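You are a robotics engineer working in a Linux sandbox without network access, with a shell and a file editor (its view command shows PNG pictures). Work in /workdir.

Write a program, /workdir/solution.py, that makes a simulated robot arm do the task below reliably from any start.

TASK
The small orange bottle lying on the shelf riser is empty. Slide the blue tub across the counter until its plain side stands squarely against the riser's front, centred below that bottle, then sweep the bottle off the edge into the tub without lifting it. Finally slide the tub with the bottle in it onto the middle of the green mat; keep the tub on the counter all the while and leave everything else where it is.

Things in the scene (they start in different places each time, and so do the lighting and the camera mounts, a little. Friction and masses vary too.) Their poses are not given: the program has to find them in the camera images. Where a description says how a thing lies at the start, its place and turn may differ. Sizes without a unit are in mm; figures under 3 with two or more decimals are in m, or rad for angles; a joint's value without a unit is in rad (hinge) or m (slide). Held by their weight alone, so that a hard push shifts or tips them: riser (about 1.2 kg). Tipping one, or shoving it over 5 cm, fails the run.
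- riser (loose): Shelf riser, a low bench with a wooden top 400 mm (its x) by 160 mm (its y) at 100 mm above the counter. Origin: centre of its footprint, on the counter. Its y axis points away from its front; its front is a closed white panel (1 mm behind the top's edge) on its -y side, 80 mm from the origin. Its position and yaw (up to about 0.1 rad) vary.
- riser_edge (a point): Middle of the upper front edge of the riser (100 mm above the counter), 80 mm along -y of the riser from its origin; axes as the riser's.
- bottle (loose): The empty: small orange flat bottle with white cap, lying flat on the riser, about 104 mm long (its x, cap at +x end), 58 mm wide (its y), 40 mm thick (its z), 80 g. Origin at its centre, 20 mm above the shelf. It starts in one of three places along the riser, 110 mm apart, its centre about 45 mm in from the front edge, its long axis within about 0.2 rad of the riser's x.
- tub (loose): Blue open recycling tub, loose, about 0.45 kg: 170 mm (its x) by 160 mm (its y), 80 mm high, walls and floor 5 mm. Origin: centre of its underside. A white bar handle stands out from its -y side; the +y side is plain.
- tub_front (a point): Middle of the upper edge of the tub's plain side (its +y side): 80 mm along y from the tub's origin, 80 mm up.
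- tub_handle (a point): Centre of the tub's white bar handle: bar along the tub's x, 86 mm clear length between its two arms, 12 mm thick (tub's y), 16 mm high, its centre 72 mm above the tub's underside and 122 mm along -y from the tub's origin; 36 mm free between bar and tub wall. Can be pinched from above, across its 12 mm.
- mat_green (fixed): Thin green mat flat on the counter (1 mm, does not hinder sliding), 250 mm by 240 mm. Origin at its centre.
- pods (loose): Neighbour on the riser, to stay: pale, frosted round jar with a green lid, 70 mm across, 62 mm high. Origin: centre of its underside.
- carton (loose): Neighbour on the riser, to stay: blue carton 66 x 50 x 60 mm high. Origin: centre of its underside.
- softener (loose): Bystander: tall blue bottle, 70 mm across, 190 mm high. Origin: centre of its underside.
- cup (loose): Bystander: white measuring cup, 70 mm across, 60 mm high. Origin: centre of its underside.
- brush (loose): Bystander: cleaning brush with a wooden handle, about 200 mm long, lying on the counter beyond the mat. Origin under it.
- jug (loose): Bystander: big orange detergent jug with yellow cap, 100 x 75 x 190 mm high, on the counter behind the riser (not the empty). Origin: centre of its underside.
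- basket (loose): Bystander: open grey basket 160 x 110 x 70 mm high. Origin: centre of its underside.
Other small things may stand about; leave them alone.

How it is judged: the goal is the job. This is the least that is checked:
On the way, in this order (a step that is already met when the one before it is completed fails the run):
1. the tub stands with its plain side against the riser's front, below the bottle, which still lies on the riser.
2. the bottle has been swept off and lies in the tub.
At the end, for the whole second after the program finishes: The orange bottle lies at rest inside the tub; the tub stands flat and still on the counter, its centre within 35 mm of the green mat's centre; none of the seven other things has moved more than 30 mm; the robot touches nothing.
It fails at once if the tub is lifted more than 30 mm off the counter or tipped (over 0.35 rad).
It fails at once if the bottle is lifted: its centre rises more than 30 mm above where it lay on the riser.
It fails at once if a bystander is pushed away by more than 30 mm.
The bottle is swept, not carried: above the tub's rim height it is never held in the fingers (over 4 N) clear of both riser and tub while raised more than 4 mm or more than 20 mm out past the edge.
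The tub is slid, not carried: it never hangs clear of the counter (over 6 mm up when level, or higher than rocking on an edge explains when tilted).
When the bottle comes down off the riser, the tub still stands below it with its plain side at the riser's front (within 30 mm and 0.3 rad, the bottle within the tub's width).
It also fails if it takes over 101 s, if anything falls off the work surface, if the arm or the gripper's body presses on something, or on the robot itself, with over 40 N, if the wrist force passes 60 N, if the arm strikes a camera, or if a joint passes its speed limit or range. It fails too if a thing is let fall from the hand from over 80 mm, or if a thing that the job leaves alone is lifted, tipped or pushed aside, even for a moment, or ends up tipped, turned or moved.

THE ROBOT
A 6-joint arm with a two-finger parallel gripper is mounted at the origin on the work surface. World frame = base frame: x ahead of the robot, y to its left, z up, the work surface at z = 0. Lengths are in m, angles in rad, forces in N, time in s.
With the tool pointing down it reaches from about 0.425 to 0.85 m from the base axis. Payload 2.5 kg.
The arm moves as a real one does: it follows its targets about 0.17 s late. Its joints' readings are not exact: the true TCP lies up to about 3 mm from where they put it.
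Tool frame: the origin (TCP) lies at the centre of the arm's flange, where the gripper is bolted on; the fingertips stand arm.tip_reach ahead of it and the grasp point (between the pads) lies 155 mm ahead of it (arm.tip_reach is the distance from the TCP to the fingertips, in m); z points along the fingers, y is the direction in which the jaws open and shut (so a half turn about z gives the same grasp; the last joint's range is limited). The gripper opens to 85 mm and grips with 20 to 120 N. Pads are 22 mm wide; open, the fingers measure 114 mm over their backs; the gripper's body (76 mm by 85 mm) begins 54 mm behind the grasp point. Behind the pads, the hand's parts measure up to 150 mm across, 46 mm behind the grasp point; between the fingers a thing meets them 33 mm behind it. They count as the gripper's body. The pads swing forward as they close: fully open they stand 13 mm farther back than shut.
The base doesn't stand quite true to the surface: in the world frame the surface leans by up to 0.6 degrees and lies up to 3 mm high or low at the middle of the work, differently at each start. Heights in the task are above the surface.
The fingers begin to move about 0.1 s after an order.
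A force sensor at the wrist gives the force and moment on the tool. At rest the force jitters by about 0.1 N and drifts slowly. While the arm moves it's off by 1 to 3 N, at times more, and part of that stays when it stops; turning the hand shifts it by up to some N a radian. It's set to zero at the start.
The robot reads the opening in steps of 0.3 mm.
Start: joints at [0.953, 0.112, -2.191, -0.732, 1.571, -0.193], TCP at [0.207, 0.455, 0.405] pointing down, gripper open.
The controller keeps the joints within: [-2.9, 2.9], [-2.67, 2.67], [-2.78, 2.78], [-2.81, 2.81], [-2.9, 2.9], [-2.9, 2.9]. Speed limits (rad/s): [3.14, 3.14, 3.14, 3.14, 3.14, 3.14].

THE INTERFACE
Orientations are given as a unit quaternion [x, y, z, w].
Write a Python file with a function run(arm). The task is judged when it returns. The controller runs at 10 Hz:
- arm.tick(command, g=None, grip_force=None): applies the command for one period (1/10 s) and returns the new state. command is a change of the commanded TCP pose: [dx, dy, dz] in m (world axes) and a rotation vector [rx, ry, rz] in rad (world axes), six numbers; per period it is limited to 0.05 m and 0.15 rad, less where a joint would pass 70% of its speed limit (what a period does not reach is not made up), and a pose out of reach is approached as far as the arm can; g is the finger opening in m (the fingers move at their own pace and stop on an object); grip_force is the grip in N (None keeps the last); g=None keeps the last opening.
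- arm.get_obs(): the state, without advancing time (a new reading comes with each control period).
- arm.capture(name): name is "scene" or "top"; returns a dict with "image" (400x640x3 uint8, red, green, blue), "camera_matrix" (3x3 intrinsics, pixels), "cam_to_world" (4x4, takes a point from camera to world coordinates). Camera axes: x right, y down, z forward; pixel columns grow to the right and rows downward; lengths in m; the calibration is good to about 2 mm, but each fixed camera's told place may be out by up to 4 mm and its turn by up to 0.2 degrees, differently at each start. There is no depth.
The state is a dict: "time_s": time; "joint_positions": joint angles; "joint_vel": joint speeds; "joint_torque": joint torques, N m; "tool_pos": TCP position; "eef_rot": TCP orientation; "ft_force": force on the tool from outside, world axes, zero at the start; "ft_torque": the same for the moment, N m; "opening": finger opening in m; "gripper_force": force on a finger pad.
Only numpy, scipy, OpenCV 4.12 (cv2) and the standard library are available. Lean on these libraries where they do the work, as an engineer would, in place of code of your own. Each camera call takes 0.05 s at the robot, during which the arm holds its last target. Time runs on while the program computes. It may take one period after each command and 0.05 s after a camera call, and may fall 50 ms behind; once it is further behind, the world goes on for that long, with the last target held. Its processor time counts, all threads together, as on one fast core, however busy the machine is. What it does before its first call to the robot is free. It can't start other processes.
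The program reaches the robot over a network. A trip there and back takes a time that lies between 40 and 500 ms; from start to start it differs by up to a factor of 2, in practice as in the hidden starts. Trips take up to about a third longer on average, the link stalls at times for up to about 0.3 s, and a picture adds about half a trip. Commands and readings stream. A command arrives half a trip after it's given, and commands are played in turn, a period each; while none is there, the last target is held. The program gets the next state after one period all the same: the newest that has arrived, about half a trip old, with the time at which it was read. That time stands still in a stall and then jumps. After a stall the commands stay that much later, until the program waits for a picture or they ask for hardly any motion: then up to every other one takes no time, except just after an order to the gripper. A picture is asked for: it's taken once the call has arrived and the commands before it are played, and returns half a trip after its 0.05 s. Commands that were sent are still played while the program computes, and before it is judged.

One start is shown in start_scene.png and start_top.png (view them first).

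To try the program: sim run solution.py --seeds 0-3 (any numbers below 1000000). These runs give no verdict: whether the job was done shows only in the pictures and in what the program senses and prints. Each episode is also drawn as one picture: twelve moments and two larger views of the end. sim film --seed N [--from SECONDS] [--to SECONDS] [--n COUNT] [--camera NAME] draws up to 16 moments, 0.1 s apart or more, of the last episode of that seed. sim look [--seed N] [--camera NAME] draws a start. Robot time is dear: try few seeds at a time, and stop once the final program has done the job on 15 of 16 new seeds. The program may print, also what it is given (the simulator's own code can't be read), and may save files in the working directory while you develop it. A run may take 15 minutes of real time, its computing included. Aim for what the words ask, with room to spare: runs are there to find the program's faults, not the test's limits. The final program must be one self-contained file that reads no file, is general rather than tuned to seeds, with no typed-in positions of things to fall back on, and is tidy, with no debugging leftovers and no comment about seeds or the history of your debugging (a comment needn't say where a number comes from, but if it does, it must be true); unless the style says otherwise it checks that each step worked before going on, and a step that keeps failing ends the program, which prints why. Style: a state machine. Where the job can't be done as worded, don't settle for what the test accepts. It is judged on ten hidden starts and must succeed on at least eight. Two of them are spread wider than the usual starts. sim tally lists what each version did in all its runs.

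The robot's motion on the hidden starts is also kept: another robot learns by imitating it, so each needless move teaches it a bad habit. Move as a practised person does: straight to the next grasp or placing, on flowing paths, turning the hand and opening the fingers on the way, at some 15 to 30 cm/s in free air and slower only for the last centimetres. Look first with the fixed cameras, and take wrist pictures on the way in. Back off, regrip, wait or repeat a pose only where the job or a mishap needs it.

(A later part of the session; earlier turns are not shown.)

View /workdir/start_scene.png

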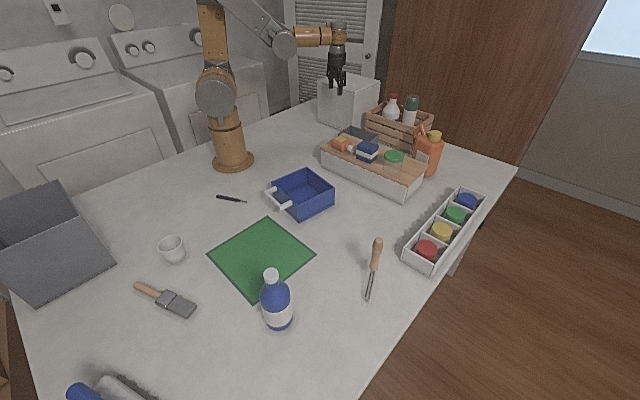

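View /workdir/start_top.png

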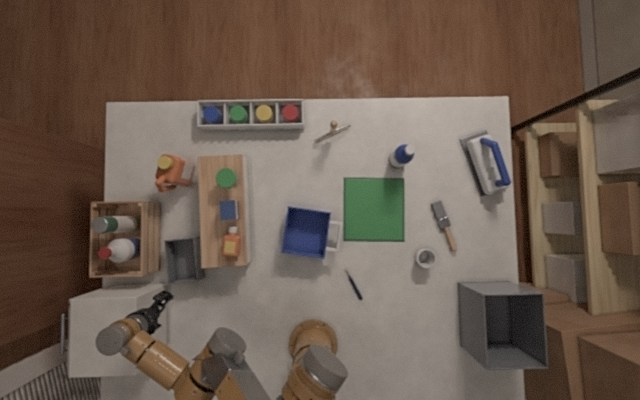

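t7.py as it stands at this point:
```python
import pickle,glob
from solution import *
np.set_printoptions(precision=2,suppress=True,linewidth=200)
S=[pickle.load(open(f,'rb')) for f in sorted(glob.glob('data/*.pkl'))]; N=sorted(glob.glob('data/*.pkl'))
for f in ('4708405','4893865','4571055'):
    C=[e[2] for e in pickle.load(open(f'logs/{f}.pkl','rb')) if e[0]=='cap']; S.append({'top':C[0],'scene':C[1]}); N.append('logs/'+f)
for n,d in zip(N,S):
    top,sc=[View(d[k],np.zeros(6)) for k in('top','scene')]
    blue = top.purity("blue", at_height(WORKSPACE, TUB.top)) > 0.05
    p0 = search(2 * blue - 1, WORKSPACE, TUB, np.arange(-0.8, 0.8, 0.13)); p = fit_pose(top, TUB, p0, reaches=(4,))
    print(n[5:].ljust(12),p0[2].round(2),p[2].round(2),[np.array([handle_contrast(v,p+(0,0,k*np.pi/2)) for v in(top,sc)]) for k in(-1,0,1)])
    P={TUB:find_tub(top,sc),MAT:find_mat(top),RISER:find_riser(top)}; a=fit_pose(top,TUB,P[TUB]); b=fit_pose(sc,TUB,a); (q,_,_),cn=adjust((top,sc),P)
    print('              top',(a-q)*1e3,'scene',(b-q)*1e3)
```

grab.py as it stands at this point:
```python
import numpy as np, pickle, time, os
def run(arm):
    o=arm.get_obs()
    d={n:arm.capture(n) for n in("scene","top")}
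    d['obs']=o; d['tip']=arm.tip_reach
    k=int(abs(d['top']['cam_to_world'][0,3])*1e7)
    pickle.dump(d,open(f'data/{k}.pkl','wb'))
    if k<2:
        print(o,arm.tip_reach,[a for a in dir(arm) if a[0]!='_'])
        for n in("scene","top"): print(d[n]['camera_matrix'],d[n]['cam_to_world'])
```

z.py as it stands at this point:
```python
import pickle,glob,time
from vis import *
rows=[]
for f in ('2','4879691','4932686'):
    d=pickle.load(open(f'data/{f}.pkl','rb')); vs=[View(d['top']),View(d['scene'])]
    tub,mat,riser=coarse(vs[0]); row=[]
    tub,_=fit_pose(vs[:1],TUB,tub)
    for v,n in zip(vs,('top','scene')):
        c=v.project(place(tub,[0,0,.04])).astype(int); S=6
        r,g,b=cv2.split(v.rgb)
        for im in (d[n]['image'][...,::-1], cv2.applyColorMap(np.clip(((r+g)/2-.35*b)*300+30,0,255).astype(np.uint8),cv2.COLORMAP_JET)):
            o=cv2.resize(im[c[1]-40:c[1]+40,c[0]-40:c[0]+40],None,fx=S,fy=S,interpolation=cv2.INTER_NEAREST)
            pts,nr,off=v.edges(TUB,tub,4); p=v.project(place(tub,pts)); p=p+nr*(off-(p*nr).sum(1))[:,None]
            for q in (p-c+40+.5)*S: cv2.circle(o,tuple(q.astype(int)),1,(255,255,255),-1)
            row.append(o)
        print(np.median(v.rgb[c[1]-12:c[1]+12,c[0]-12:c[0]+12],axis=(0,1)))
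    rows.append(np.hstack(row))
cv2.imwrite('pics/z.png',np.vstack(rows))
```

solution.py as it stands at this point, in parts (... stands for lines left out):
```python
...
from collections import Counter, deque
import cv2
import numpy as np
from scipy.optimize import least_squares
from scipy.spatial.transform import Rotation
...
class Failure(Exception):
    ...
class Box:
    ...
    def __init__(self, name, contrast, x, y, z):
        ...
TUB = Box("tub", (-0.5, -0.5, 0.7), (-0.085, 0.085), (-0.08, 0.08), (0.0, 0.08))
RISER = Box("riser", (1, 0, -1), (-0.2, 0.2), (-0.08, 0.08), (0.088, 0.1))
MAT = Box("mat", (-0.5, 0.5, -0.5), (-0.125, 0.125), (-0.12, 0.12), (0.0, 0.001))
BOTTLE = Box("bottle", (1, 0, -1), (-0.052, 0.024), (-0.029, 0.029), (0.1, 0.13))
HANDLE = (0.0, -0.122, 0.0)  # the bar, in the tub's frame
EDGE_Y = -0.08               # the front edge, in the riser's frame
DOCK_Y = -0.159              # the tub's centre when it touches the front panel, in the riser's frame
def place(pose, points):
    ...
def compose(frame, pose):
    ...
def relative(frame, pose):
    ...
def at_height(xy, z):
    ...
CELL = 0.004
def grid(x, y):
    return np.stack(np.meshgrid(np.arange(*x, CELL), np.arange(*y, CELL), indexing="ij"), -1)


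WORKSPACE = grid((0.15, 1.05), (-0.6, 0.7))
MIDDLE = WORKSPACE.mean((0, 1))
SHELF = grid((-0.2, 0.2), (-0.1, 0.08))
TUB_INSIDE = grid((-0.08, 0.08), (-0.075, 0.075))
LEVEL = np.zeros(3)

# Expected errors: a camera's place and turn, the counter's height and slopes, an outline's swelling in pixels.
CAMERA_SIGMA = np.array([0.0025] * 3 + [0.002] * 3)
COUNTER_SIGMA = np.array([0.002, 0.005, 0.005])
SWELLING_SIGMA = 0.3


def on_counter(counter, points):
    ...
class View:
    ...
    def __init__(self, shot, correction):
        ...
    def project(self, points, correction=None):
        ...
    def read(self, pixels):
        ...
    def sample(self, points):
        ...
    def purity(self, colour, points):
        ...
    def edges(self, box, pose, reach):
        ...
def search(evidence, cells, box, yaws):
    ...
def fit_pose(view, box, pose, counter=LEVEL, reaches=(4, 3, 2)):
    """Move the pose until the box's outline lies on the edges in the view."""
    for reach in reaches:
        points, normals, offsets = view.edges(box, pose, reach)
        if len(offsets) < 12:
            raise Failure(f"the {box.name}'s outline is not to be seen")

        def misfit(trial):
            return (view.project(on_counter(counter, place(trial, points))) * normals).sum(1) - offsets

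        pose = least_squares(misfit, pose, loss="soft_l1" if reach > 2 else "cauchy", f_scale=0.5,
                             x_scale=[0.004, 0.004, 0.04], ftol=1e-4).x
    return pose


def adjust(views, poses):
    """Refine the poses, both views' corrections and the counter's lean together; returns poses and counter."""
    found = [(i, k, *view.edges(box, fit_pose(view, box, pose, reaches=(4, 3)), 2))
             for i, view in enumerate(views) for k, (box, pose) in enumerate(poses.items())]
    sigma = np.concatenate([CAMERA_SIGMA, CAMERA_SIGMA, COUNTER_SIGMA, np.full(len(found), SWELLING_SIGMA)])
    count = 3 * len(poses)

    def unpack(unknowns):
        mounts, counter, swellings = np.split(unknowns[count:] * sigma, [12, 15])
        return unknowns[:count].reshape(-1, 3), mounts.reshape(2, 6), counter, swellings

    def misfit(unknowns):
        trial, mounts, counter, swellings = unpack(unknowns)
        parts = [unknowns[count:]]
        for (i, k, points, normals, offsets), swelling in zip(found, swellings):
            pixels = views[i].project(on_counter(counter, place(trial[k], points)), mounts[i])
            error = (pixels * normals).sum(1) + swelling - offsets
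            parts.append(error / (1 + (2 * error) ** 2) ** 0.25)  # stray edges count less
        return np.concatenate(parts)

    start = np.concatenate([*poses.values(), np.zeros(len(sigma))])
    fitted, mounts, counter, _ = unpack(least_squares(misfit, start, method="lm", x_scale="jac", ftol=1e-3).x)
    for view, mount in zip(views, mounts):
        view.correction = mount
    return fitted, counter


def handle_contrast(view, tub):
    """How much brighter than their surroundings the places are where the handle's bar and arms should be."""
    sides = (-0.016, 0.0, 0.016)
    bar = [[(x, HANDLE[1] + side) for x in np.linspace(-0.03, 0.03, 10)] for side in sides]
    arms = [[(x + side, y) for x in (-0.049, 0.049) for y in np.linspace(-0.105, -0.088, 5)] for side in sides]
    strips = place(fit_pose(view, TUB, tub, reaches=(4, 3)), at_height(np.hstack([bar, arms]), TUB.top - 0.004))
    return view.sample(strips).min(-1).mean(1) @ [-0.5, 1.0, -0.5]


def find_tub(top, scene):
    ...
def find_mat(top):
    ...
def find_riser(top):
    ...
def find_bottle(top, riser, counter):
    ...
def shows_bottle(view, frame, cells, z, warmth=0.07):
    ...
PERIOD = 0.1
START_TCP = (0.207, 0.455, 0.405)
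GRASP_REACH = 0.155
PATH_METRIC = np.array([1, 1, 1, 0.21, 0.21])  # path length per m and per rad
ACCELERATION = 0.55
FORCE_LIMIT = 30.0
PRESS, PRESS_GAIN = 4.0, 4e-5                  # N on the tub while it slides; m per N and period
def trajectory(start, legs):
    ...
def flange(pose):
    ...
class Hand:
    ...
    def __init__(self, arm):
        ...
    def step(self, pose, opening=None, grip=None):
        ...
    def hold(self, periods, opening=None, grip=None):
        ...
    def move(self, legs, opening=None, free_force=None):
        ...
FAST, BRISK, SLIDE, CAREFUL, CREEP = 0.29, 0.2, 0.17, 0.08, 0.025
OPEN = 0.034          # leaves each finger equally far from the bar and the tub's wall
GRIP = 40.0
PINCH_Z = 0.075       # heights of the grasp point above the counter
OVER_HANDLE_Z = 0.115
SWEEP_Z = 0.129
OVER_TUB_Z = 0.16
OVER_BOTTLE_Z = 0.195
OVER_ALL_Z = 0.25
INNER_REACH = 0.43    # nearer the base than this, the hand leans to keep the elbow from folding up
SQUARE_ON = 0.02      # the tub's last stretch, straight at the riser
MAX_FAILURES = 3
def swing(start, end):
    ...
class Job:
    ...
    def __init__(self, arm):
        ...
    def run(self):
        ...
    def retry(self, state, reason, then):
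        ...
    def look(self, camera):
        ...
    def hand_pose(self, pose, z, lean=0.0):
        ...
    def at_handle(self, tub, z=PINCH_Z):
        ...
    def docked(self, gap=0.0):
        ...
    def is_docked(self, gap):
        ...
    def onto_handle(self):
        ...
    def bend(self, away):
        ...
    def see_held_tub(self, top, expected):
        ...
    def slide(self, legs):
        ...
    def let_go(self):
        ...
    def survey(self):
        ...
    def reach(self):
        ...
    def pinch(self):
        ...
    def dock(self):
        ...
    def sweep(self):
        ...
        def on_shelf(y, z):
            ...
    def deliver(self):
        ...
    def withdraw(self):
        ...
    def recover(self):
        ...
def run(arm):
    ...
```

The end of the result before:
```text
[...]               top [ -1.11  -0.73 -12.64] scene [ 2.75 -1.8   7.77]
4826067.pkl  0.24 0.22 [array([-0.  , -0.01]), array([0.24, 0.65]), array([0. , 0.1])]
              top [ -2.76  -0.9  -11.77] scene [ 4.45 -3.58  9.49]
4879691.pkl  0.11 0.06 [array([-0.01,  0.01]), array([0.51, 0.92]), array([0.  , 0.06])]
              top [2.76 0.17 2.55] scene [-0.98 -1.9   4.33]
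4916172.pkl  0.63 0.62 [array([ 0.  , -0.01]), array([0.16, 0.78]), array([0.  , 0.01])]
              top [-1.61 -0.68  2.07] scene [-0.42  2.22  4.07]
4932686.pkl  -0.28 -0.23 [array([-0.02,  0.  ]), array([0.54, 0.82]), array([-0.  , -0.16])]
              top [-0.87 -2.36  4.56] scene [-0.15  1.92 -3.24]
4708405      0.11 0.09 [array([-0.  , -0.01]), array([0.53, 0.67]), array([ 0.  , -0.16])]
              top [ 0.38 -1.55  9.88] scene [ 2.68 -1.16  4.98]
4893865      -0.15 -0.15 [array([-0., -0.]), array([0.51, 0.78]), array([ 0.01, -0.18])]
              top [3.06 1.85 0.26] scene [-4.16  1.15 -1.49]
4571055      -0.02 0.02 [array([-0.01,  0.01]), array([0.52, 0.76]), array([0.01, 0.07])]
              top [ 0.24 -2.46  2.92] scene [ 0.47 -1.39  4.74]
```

```bash
cd /workdir; cat > t8.py <<'E'
import pickle,glob
from solution import *
np.set_printoptions(precision=1,suppress=True,linewidth=200)
rng=np.random.default_rng(0); E={}
for f in sorted(glob.glob('data/*.pkl')):
    d=pickle.load(open(f,'rb')); top,sc=[View(d[k],np.zeros(6)) for k in('top','scene')]
    P={TUB:find_tub(top,sc),MAT:find_mat(top),RISER:find_riser(top)}; Q,cn=adjust((top,sc),P)
    for b,q in zip(P,Q):
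        ref=fit_pose(sc,b,q)
        for a in np.arange(8)*np.pi/4:
            for R in((4,3),(4,4,3),(6,4,3),(7,5,3)):
                try: e=np.linalg.norm((fit_pose(sc,b,ref+[.022*np.cos(a),.022*np.sin(a),rng.normal()*.02],reaches=R)-ref)[:2])
                except Failure: e=1
                E.setdefault((b.name,R),[]).append(e)
for k,v in E.items(): print(k,np.mean(np.array(v)>.003).round(2))
E
OMP_NUM_THREADS=1 python3 t8.py
```

```text
Traceback (most recent call last):
  File "/workdir/t8.py", line 12, in <module>
    try: e=np.linalg.norm((fit_pose(sc,b,ref+[.022*np.cos(a),.022*np.sin(a),rng.normal()*.02],reaches=R)-ref)[:2])
                           ~~~~~~~~^^^^^^^^^^^^^^^^^^^^^^^^^^^^^^^^^^^^^^^^^^^^^^^^^^^^^^^^^^^^^^^^^^^^^
  File "/workdir/solution.py", line 169, in fit_pose
    points, normals, offsets = view.edges(box, pose, reach)
                               ~~~~~~~~~~^^^^^^^^^^^^^^^^^^
  File "/workdir/solution.py", line 138, in edges
    profile = self.read(start[:, None] + steps[:, None] * normals[:, None]) @ box.contrast
              ~~~~~~~~~^^^^^^^^^^^^^^^^^^^^^^^^^^^^^^^^^^^^^^^^^^^^^^^^^^^^
  File "/workdir/solution.py", line 112, in read
    return cv2.remap(self.rgb, pixels.astype(np.float32), None, cv2.INTER_LINEAR)
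           ~~~~~~~~~^^^^^^^^^^^^^^^^^^^^^^^^^^^^^^^^^^^^^^^^^^^^^^^^^^^^^^^^^^^^^
cv2.error: OpenCV(4.12.0) /io/opencv/modules/imgproc/src/imgwarp.cpp:1703: error: (-215:Assertion failed) !_map1.empty() in function 'remap'
```

```bash
cd /workdir; python3 - <<'E'
s=open('solution.py').read()
a='''        pose = least_squares(misfit, pose, loss="soft_l1" if reach > 2 else "cauchy", f_scale=0.5,
                             x_scale=[0.004, 0.004, 0.04], ftol=1e-4).x
'''
assert a in s
s=s.replace(a,'''        pose = least_squares(misfit, pose, bounds=(pose - reach * PER_PIXEL, pose + reach * PER_PIXEL), ftol=1e-4,
                             x_scale=PER_PIXEL, loss="soft_l1" if reach > 2 else "cauchy", f_scale=0.5).x
''').replace("LEVEL = np.zeros(3)\n","LEVEL = np.zeros(3)\nPER_PIXEL = np.array([0.005, 0.005, 0.04])  # about the change of pose that moves an outline by a pixel\n")
open('solution.py','w').write(s)
E
OMP_NUM_THREADS=1 python3 t8.py
```

```text
('tub', (4, 3)) 0.32
('tub', (4, 4, 3)) 0.18
('tub', (6, 4, 3)) 0.01
('tub', (7, 5, 3)) 0.0
('mat', (4, 3)) 0.44
('mat', (4, 4, 3)) 0.32
('mat', (6, 4, 3)) 0.03
('mat', (7, 5, 3)) 0.01
('riser', (4, 3)) 0.0
('riser', (4, 4, 3)) 0.0
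('riser', (6, 4, 3)) 0.0
('riser', (7, 5, 3)) 0.0
```

```bash
cd /workdir; sed -i 's/reaches=(4, 3))/reaches=WIDE)/; s/^LEVEL = np.zeros(3)$/LEVEL = np.zeros(3)\nWIDE = (7, 5, 3)  # edge search in pixels, narrowing, for a pose that came from the other camera/' solution.py; grep -n WIDE solution.py; python3 t7.py | paste - - | sed 's/array//g; s/  */ /g'; cat solution.py devtail.py > dev.py; sim run dev.py --seeds 103; sim tally | tail -2
```

```text
81:WIDE = (7, 5, 3)  # edge search in pixels, narrowing, for a pose that came from the other camera
185:    found = [(i, k, *view.edges(box, fit_pose(view, box, pose, reaches=WIDE), 2))
215:    strips = place(fit_pose(view, TUB, tub, reaches=WIDE), at_height(np.hstack([bar, arms]), TUB.top - 0.004))
0.pkl -0.15 -0.15 [([0.01, 0.03]), ([0.41, 0.77]), ([ 0. , -0.01])]	 top [-1.85 -2.88 -2.73] scene [ 0.42 -1.67 -2.99]
1.pkl -0.02 -0.03 [([ 0. , -0.02]), ([0.25, 0.9 ]), ([0.01, 0.09])]	 top [ 1.65 -1.03 -8.63] scene [-2.09 -1.08 16.9 ]
2.pkl -0.41 -0.36 [([-0.01, 0.03]), ([0.72, 0.54]), ([ 0.02, -0.01])]	 top [2.69 1.28 1.81] scene [-7.76 5.82 0.6 ]
3.pkl -0.28 -0.26 [([-0.03, 0.06]), ([0.5 , 0.64]), ([-0. , -0.14])]	 top [-2.21 3.29 -5.51] scene [ 3.88 -5.43 -1.54]
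4385684.pkl -0.41 -0.4 [([-0.02, 0. ]), ([0.39, 0.55]), ([ 0.01, -0.14])]	 top [-2.08 -0.93 -1.54] scene [-1.22 3.3 -0.37]
4492019.pkl -0.41 -0.44 [([-0.02, 0. ]), ([0.66, 0.57]), ([ 0.03, -0.04])]	 top [-0.57 -0.79 6.12] scene [ 4.79 -2.57 -0.06]
4501870.pkl 0.5 0.43 [([ 0.05, -0.02]), ([0.41, 0.83]), ([0. , 0.01])]	 top [-1.88 1.13 -2.85] scene [ 5.02 -4.17 10.43]
4554259.pkl -0.02 -0.03 [([-0.06, 0. ]), ([0.61, 0.7 ]), ([ 0.09, -0.09])]	 top [ 0.88 -0.7 -1. ] scene [-3.24 3.41 0.67]
4563543.pkl -0.02 0.0 [([0.02, 0.01]), ([0.25, 0.76]), ([-0. , 0.09])]	 top [-1.77 0.23 0.41] scene [ 0.43 -3.17 10.31]
4584209.pkl 0.5 0.56 [([0.02, 0. ]), ([0.48, 0.97]), ([0. , 0.01])]	 top [-0.6 1.65 -6.53] scene [ 5.49 -6.07 16.72]
4615925.pkl -0.28 -0.34 [([-0.01, -0.02]), ([0.22, 0.43]), ([ 0. , -0.02])]	 top [ 1.49 5.37 -10.65] scene [ 2.37 -12.64 19.61]
4639149.pkl -0.15 -0.15 [([0.05, 0.01]), ([0.58, 0.71]), ([ 0.06, -0.11])]	 top [ 5.41 -1.07 0.09] scene [-2.92 -1.46 7.51]
4717104.pkl -0.15 -0.15 [([0. , 0.01]), ([0.47, 0.52]), ([-0.01, 0.04])]	 top [ -1.11 -0.75 -12.67] scene [ 2.75 -1.82 7.75]
4826067.pkl 0.24 0.22 [([-0. , -0.01]), ([0.24, 0.65]), ([0. , 0.1])]	 top [ -2.78 -0.9 -11.57] scene [ 4.45 -3.58 9.54]
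4879691.pkl 0.11 0.06 [([-0.01, 0.01]), ([0.51, 0.92]), ([0. , 0.06])]	 top [2.76 0.17 2.58] scene [-0.98 -1.9 4.38]
4916172.pkl 0.63 0.62 [([ 0. , -0.01]), ([0.16, 0.78]), ([0. , 0.01])]	 top [-1.61 -0.68 2.04] scene [-0.42 2.23 4.05]
4932686.pkl -0.28 -0.23 [([-0.03, 0. ]), ([0.54, 0.82]), ([-0. , -0.16])]	 top [-0.87 -2.36 4.52] scene [-0.15 1.92 -3.28]
4708405 0.11 0.09 [([-0. , -0.01]), ([0.53, 0.66]), ([ 0. , -0.16])]	 top [ 0.41 -1.61 10.58] scene [ 2.71 -1.22 5.69]
4893865 -0.15 -0.15 [([-0., -0.]), ([0.51, 0.79]), ([ 0.01, -0.18])]	 top [3.06 1.86 0.3 ] scene [-4.16 1.16 -1.42]
4571055 -0.02 0.02 [([-0.01, 0.01]), ([0.53, 0.76]), ([0.01, 0.07])]	 top [ 0.23 -2.47 2.89] scene [ 0.45 -1.39 4.81]
seed 103: ran (18.97 s, 0.21 s of it while the program computed)
  peaks (forces smoothed over 0.04 s; joint_speed as a share of its limit): {'wrist_N': 8.87, 'joint_speed': 0.3}
  printed:
    tub [ 505.    41.5 -327.2] riser [582.6 266.7  68.4] bottle [-102.  -44.   -0.] lean 0.00
     pinch shift [0.9 1. ] Fz -0.5..0.4 Fxy 7.1 q3 -2.43
     dock [0.7 1.2 0.5] riser moved [-0.4  2.1 -1.6] Fz 2.4..6.6 Fxy 7.4 q3 -2.42
     sweep Fz -1.1..6.5 Fxy 7.2 q3 -2.34
     pinch shift [1.9 3.6] Fz -0.7..0.1 Fxy 5.7 q3 -2.33
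     deliver [-1.4  3.9] Fz 2.5..7.0 Fxy 6.2 q3 -2.33
    Done: the bottle is in the tub and the tub is on the mat.
    log 4615925
seed 103 drawn, picture: /workdir/pics/film_36_103.png
1 run
version 8, dev.py: 1 runs, on seeds 103; peak wrist force 9 N, highest fall 56 mm, largest shift of a thing to be left alone 3 mm
The program as it stands hasn't run.
```

```bash
cd /workdir; cat solution.py > fault.py; cat >> fault.py <<'E'


_survey = Job.survey
def survey(self):
    r = _survey(self); self.tub = compose(self.tub, (0, -0.05, 0)); return r
Job.survey = survey
E
sim run fault.py --seeds 21; sim run solution.py --seeds 200-207 | grep -v -e drawn -e printed; sim tally | tail -2
```

```text
seed 21: ran (32.08 s, 0.26 s of it while the program computed)
  peaks (forces smoothed over 0.04 s; joint_speed as a share of its limit): {'wrist_N': 8.72, 'joint_speed': 0.31}
  printed:
    Trying again after pinch: the fingers did not close on the handle's bar.
    Done: the bottle is in the tub and the tub is on the mat.
seed 21 drawn, picture: /workdir/pics/film_37_21.png
1 run
seed 200: ran (18.66 s, 0.22 s of it while the program computed)
  peaks (forces smoothed over 0.04 s; joint_speed as a share of its limit): {'wrist_N': 7.98, 'joint_speed': 0.29}
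    Done: the bottle is in the tub and the tub is on the mat.
seed 201: ran (21.64 s, 0.25 s of it while the program computed)
  peaks (forces smoothed over 0.04 s; joint_speed as a share of its limit): {'wrist_N': 8.26, 'joint_speed': 0.33}
    Done: the bottle is in the tub and the tub is on the mat.
seed 202: ran (20.69 s, 0.26 s of it while the program computed)
  peaks (forces smoothed over 0.04 s; joint_speed as a share of its limit): {'wrist_N': 8.88, 'joint_speed': 0.29}
    Done: the bottle is in the tub and the tub is on the mat.
seed 203: ran (20.96 s, 0.26 s of it while the program computed)
  peaks (forces smoothed over 0.04 s; joint_speed as a share of its limit): {'wrist_N': 8.78, 'joint_speed': 0.3}
    Done: the bottle is in the tub and the tub is on the mat.
seed 204: ran (21.28 s, 0.14 s of it while the program computed)
  peaks (forces smoothed over 0.04 s; joint_speed as a share of its limit): {'wrist_N': 10.81, 'joint_speed': 0.37}
    Done: the bottle is in the tub and the tub is on the mat.
seed 205: ran (20.17 s, 0.28 s of it while the program computed)
  peaks (forces smoothed over 0.04 s; joint_speed as a share of its limit): {'wrist_N': 9.68, 'joint_speed': 0.36}
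    Done: the bottle is in the tub and the tub is on the mat.
seed 206: ran (21.96 s, 0.16 s of it while the program computed)
  peaks (forces smoothed over 0.04 s; joint_speed as a share of its limit): {'wrist_N': 12.83, 'joint_speed': 0.35}
    Done: the bottle is in the tub and the tub is on the mat.
seed 207: ran (22.04 s, 0.28 s of it while the program computed)
  peaks (forces smoothed over 0.04 s; joint_speed as a share of its limit): {'wrist_N': 12.09, 'joint_speed': 0.36}
    Done: the bottle is in the tub and the tub is on the mat.
8 run
version 9, fault.py: 1 runs, on seeds 21; peak wrist force 9 N, highest fall 45 mm, largest shift of a thing to be left alone 1 mm
version 10, solution.py as it stands: 8 runs, on seeds 200-207; peak wrist force 13 N, highest fall 61 mm, largest shift of a thing to be left alone 41 mm
```

```bash
cd /workdir; for s in 200 201 202 203 204 205 206 207; do sim look --seed $s --camera top | awk '{print $2}'; done > looks.txt; python3 - <<'E'
import cv2,glob,numpy as np
L=open('looks.txt').read().split(); rows=[]
for s,l in zip(range(200,208),L):
    a=cv2.resize(cv2.imread(l),(640,400)); f=cv2.imread(glob.glob(f'pics/film_*_{s}.png')[0]); print(cv2.imread(l).shape,f.shape)
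    b=f[675:,:600]
    a=cv2.resize(a[60:360,100:500],(480,360)); b=cv2.resize(b[80:418,60:510],(480,360)); cv2.putText(a,str(s),(5,25),0,.8,(0,0,255),2)
    rows.append(np.hstack([a,b]))
cv2.imwrite('pics/z.png',np.vstack([np.hstack(rows[i:i+2]) for i in range(0,8,2)]))
E
```

View /workdir/pics/z.png

```text
(400, 640, 3) (1125, 1200, 3)
(400, 640, 3) (1125, 1200, 3)
(400, 640, 3) (1125, 1200, 3)
(400, 640, 3) (1125, 1200, 3)
(400, 640, 3) (1125, 1200, 3)
(400, 640, 3) (1125, 1200, 3)
(400, 640, 3) (1125, 1200, 3)
(400, 640, 3) (1125, 1200, 3)
```

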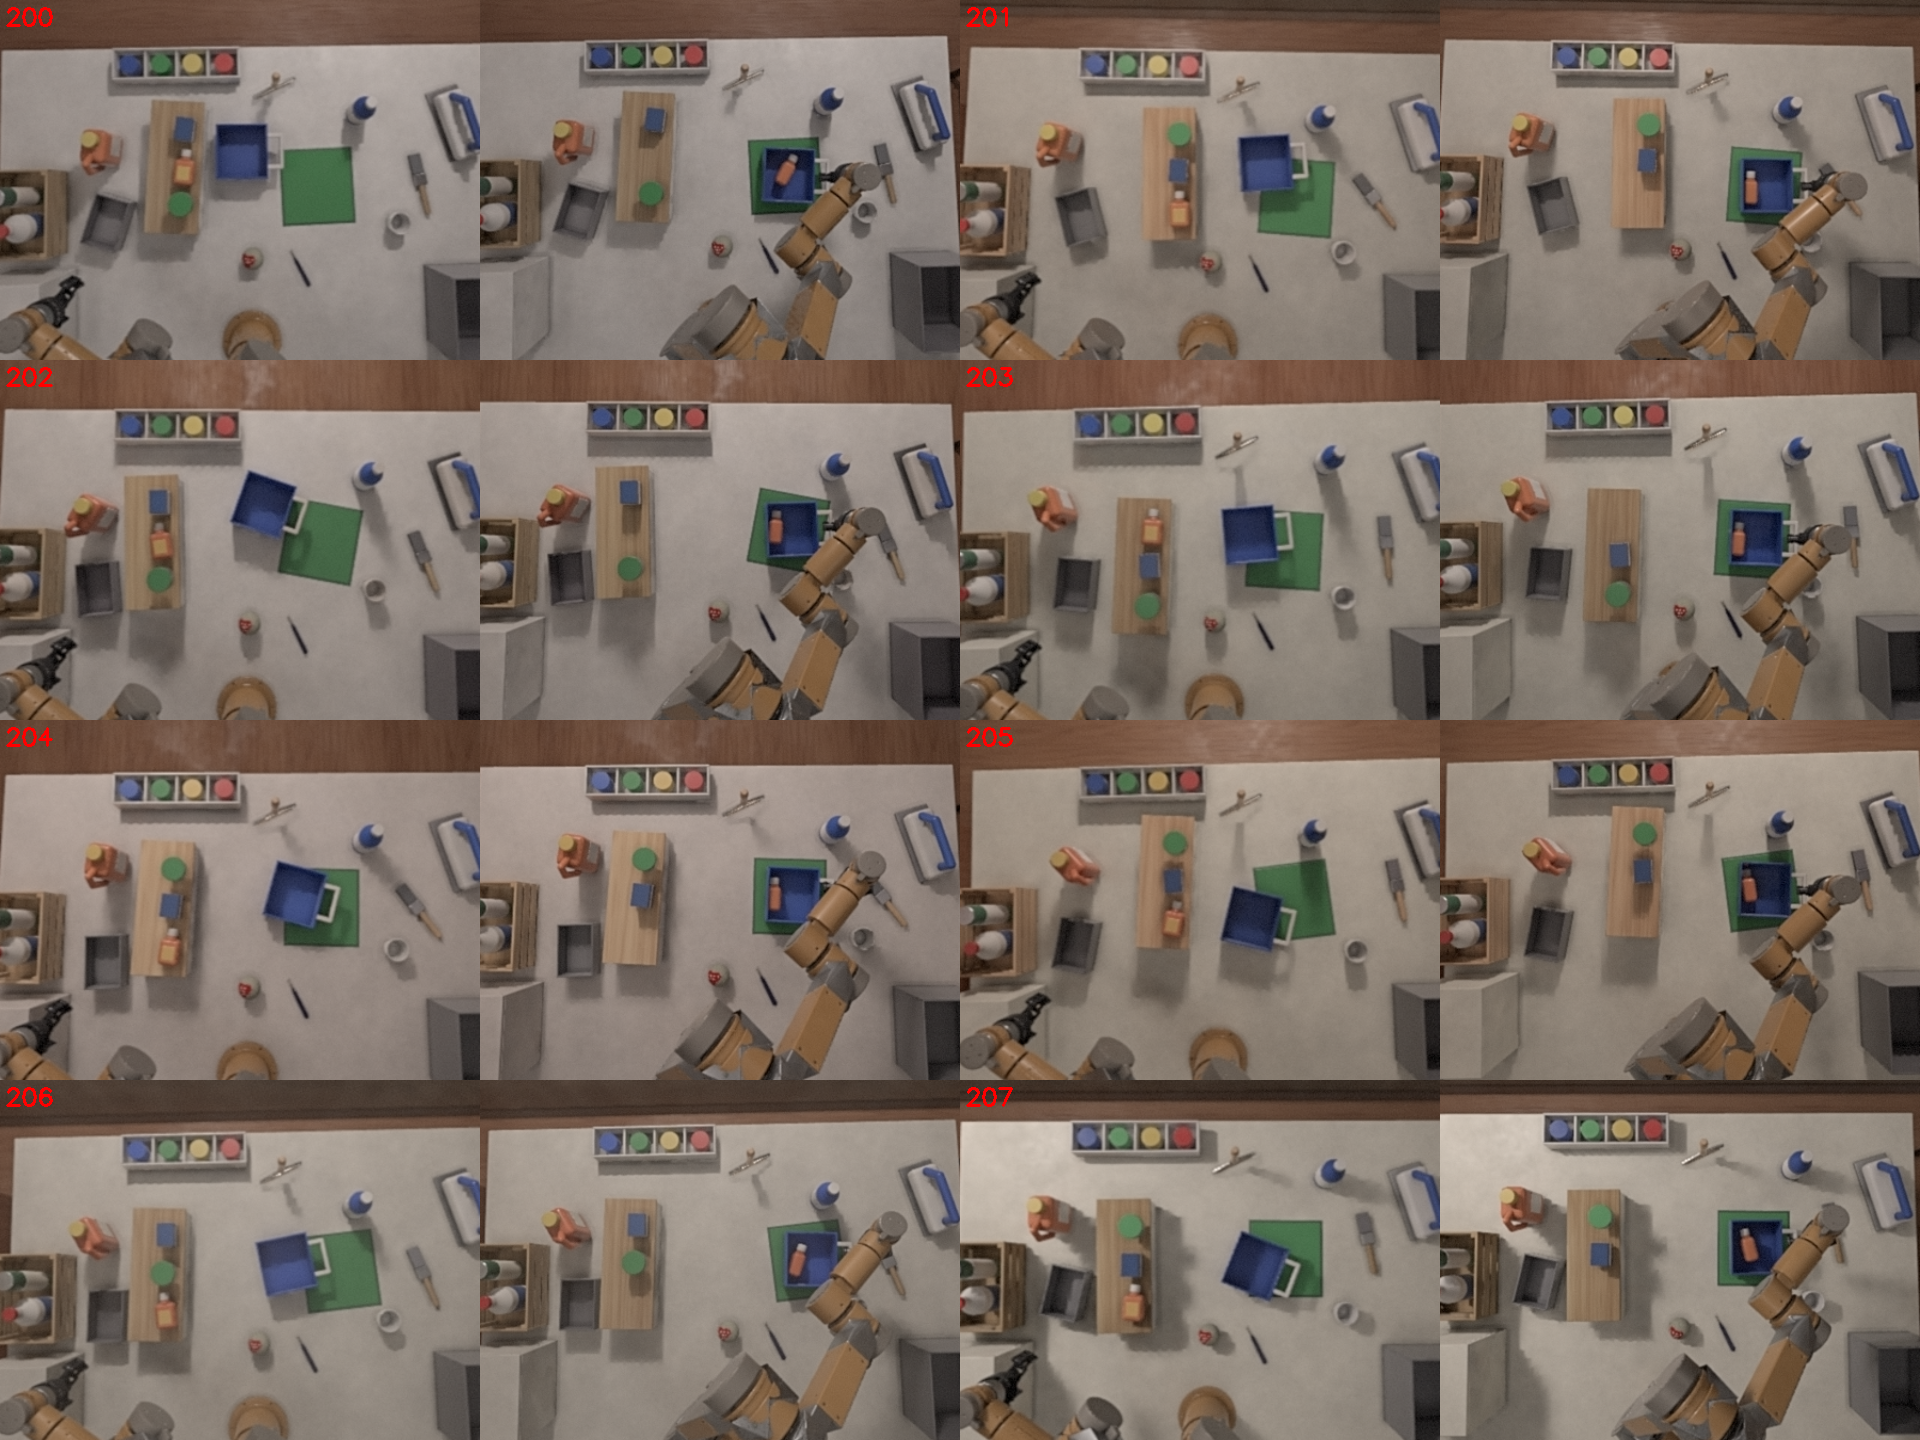

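```bash
cd /workdir; mv data data_a; mkdir data; sim run grab.py --seeds 201,204,206,207 | grep -c ran; mv data data_b; mkdir data; cp data_a/* data_b/* data/; cat > t9.py <<'E'
exec(open('t5.py').read().split('def area')[0])
import solution
np.set_printoptions(precision=0,suppress=True,linewidth=200)
G=np.stack(np.meshgrid(np.arange(.6,0.18,-.001),np.arange(.22,-.22,-.001),indexing='ij'),-1)
px=lambda p:np.stack([(.22-p[...,1])/.001,(.6-p[...,0])/.001],-1).astype(np.int32)
out=np.array([[-.085,.08],[.085,.08],[.085,-.08],[.055,-.08],[.055,-.128],[-.055,-.128],[-.055,-.08],[-.085,-.08]])
ims=[];im2=[]
for f in sorted(glob.glob('data_b/*.pkl')):
    j=Job(A(pickle.load(open(f,'rb')))); j.survey(); v=j.look('top'); print(f,j.docked()*1e3,j.lean)
    im=np.clip(v.sample(at_height(G,.03))*170,0,255).astype(np.uint8)[...,::-1].copy()
    for p,c in((j.docked(),(0,255,255)),(j.docked(.02),(0,0,255)),(j.bend(j.tub),(0,0,255))): cv2.polylines(im,[px(place(p,out))],True,c,1)
    ims.append(im); im2.append(np.clip(j.look('scene').sample(at_height(G,.03))*170,0,255).astype(np.uint8)[...,::-1])
cv2.imwrite('pics/z.png',np.vstack([np.hstack(ims),np.hstack(im2)]))
E
python3 t9.py; sim film --seed 207 --from 6.5 --to 9.5 --n 12 --camera scene
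```

View /workdir/pics/z.png

```text
4
data_b/4497380.pkl [386.  87. -55.] 0.22176830527839647
data_b/4512248.pkl [370. 136. -40.] 0.2948927844946348
data_b/4615714.pkl [431. -39.  14.] 0.0
data_b/4899430.pkl [369.  84.  10.] 0.2612086888168252
picture: /workdir/pics/part_1_207.png
```

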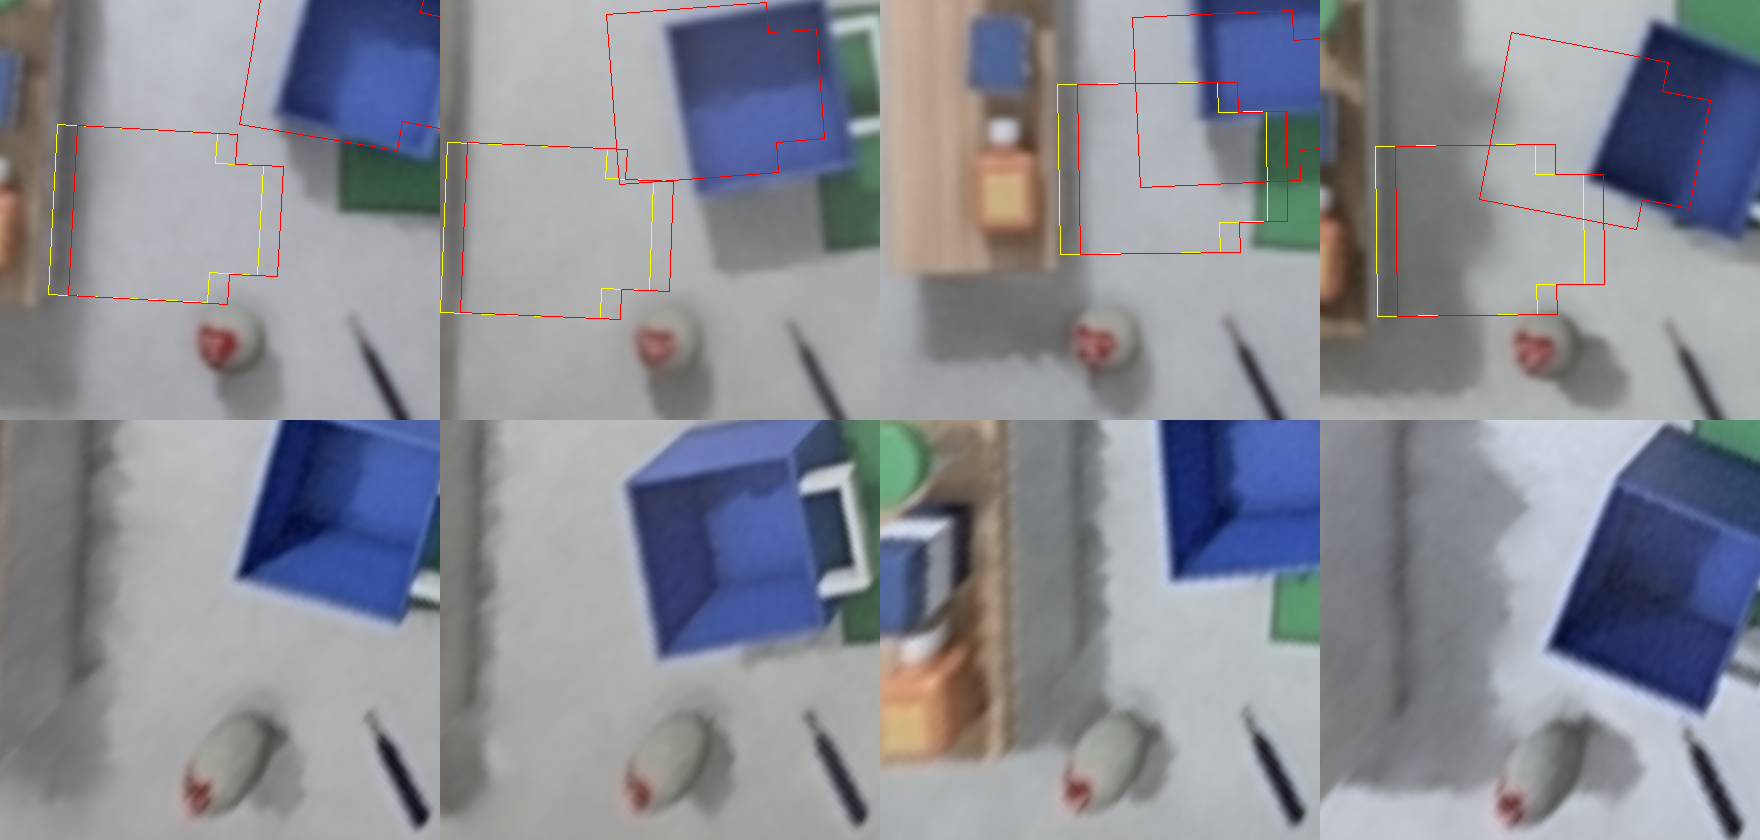

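```bash
cd /workdir; cat > t10.py <<'E'
exec(open('t5.py').read().split('def area')[0])
np.set_printoptions(precision=0,suppress=True,linewidth=200)
out=np.array([[-.085,.08],[.085,.08],[.085,-.08],[.055,-.08],[.055,-.128],[-.055,-.128],[-.055,-.08],[-.085,-.08]])
px=lambda p:((p-WORKSPACE[0,0])/CELL)[:,::-1]
ims=[]
for f in sorted(glob.glob('data/*.pkl')):
    j=Job(A(pickle.load(open(f,'rb')))); j.survey(); v=j.look('top')
    rgb=v.sample(at_height(WORKSPACE,.02)); l=rgb.mean(-1)
    k=cv2.getStructuringElement(cv2.MORPH_ELLIPSE,(5,5))
    hat=(cv2.morphologyEx(l,cv2.MORPH_CLOSE,k)-cv2.morphologyEx(l,cv2.MORPH_OPEN,k))/cv2.blur(l,(9,9))
    ch=np.ptp(rgb,axis=-1)/(rgb.sum(-1)+.1)
    im=np.stack([np.clip(l*90,0,255),np.clip(hat/.2*255,0,255),np.clip(ch/.08*255,0,255)],-1).astype(np.uint8)
    cv2.polylines(im,[px(place(j.docked(),out)).astype(np.int32)],True,(255,255,255),1)
    ims.append(cv2.resize(im[10:190,80:200][::-1,::-1],None,fx=2.2,fy=2.2,interpolation=cv2.INTER_NEAREST))
cv2.imwrite('pics/z.png',np.vstack([np.hstack(ims[i:i+7]) for i in (0,7,14)]))
E
python3 t10.py; ls data | wc -l
```

View /workdir/pics/z.png

```text
21
```

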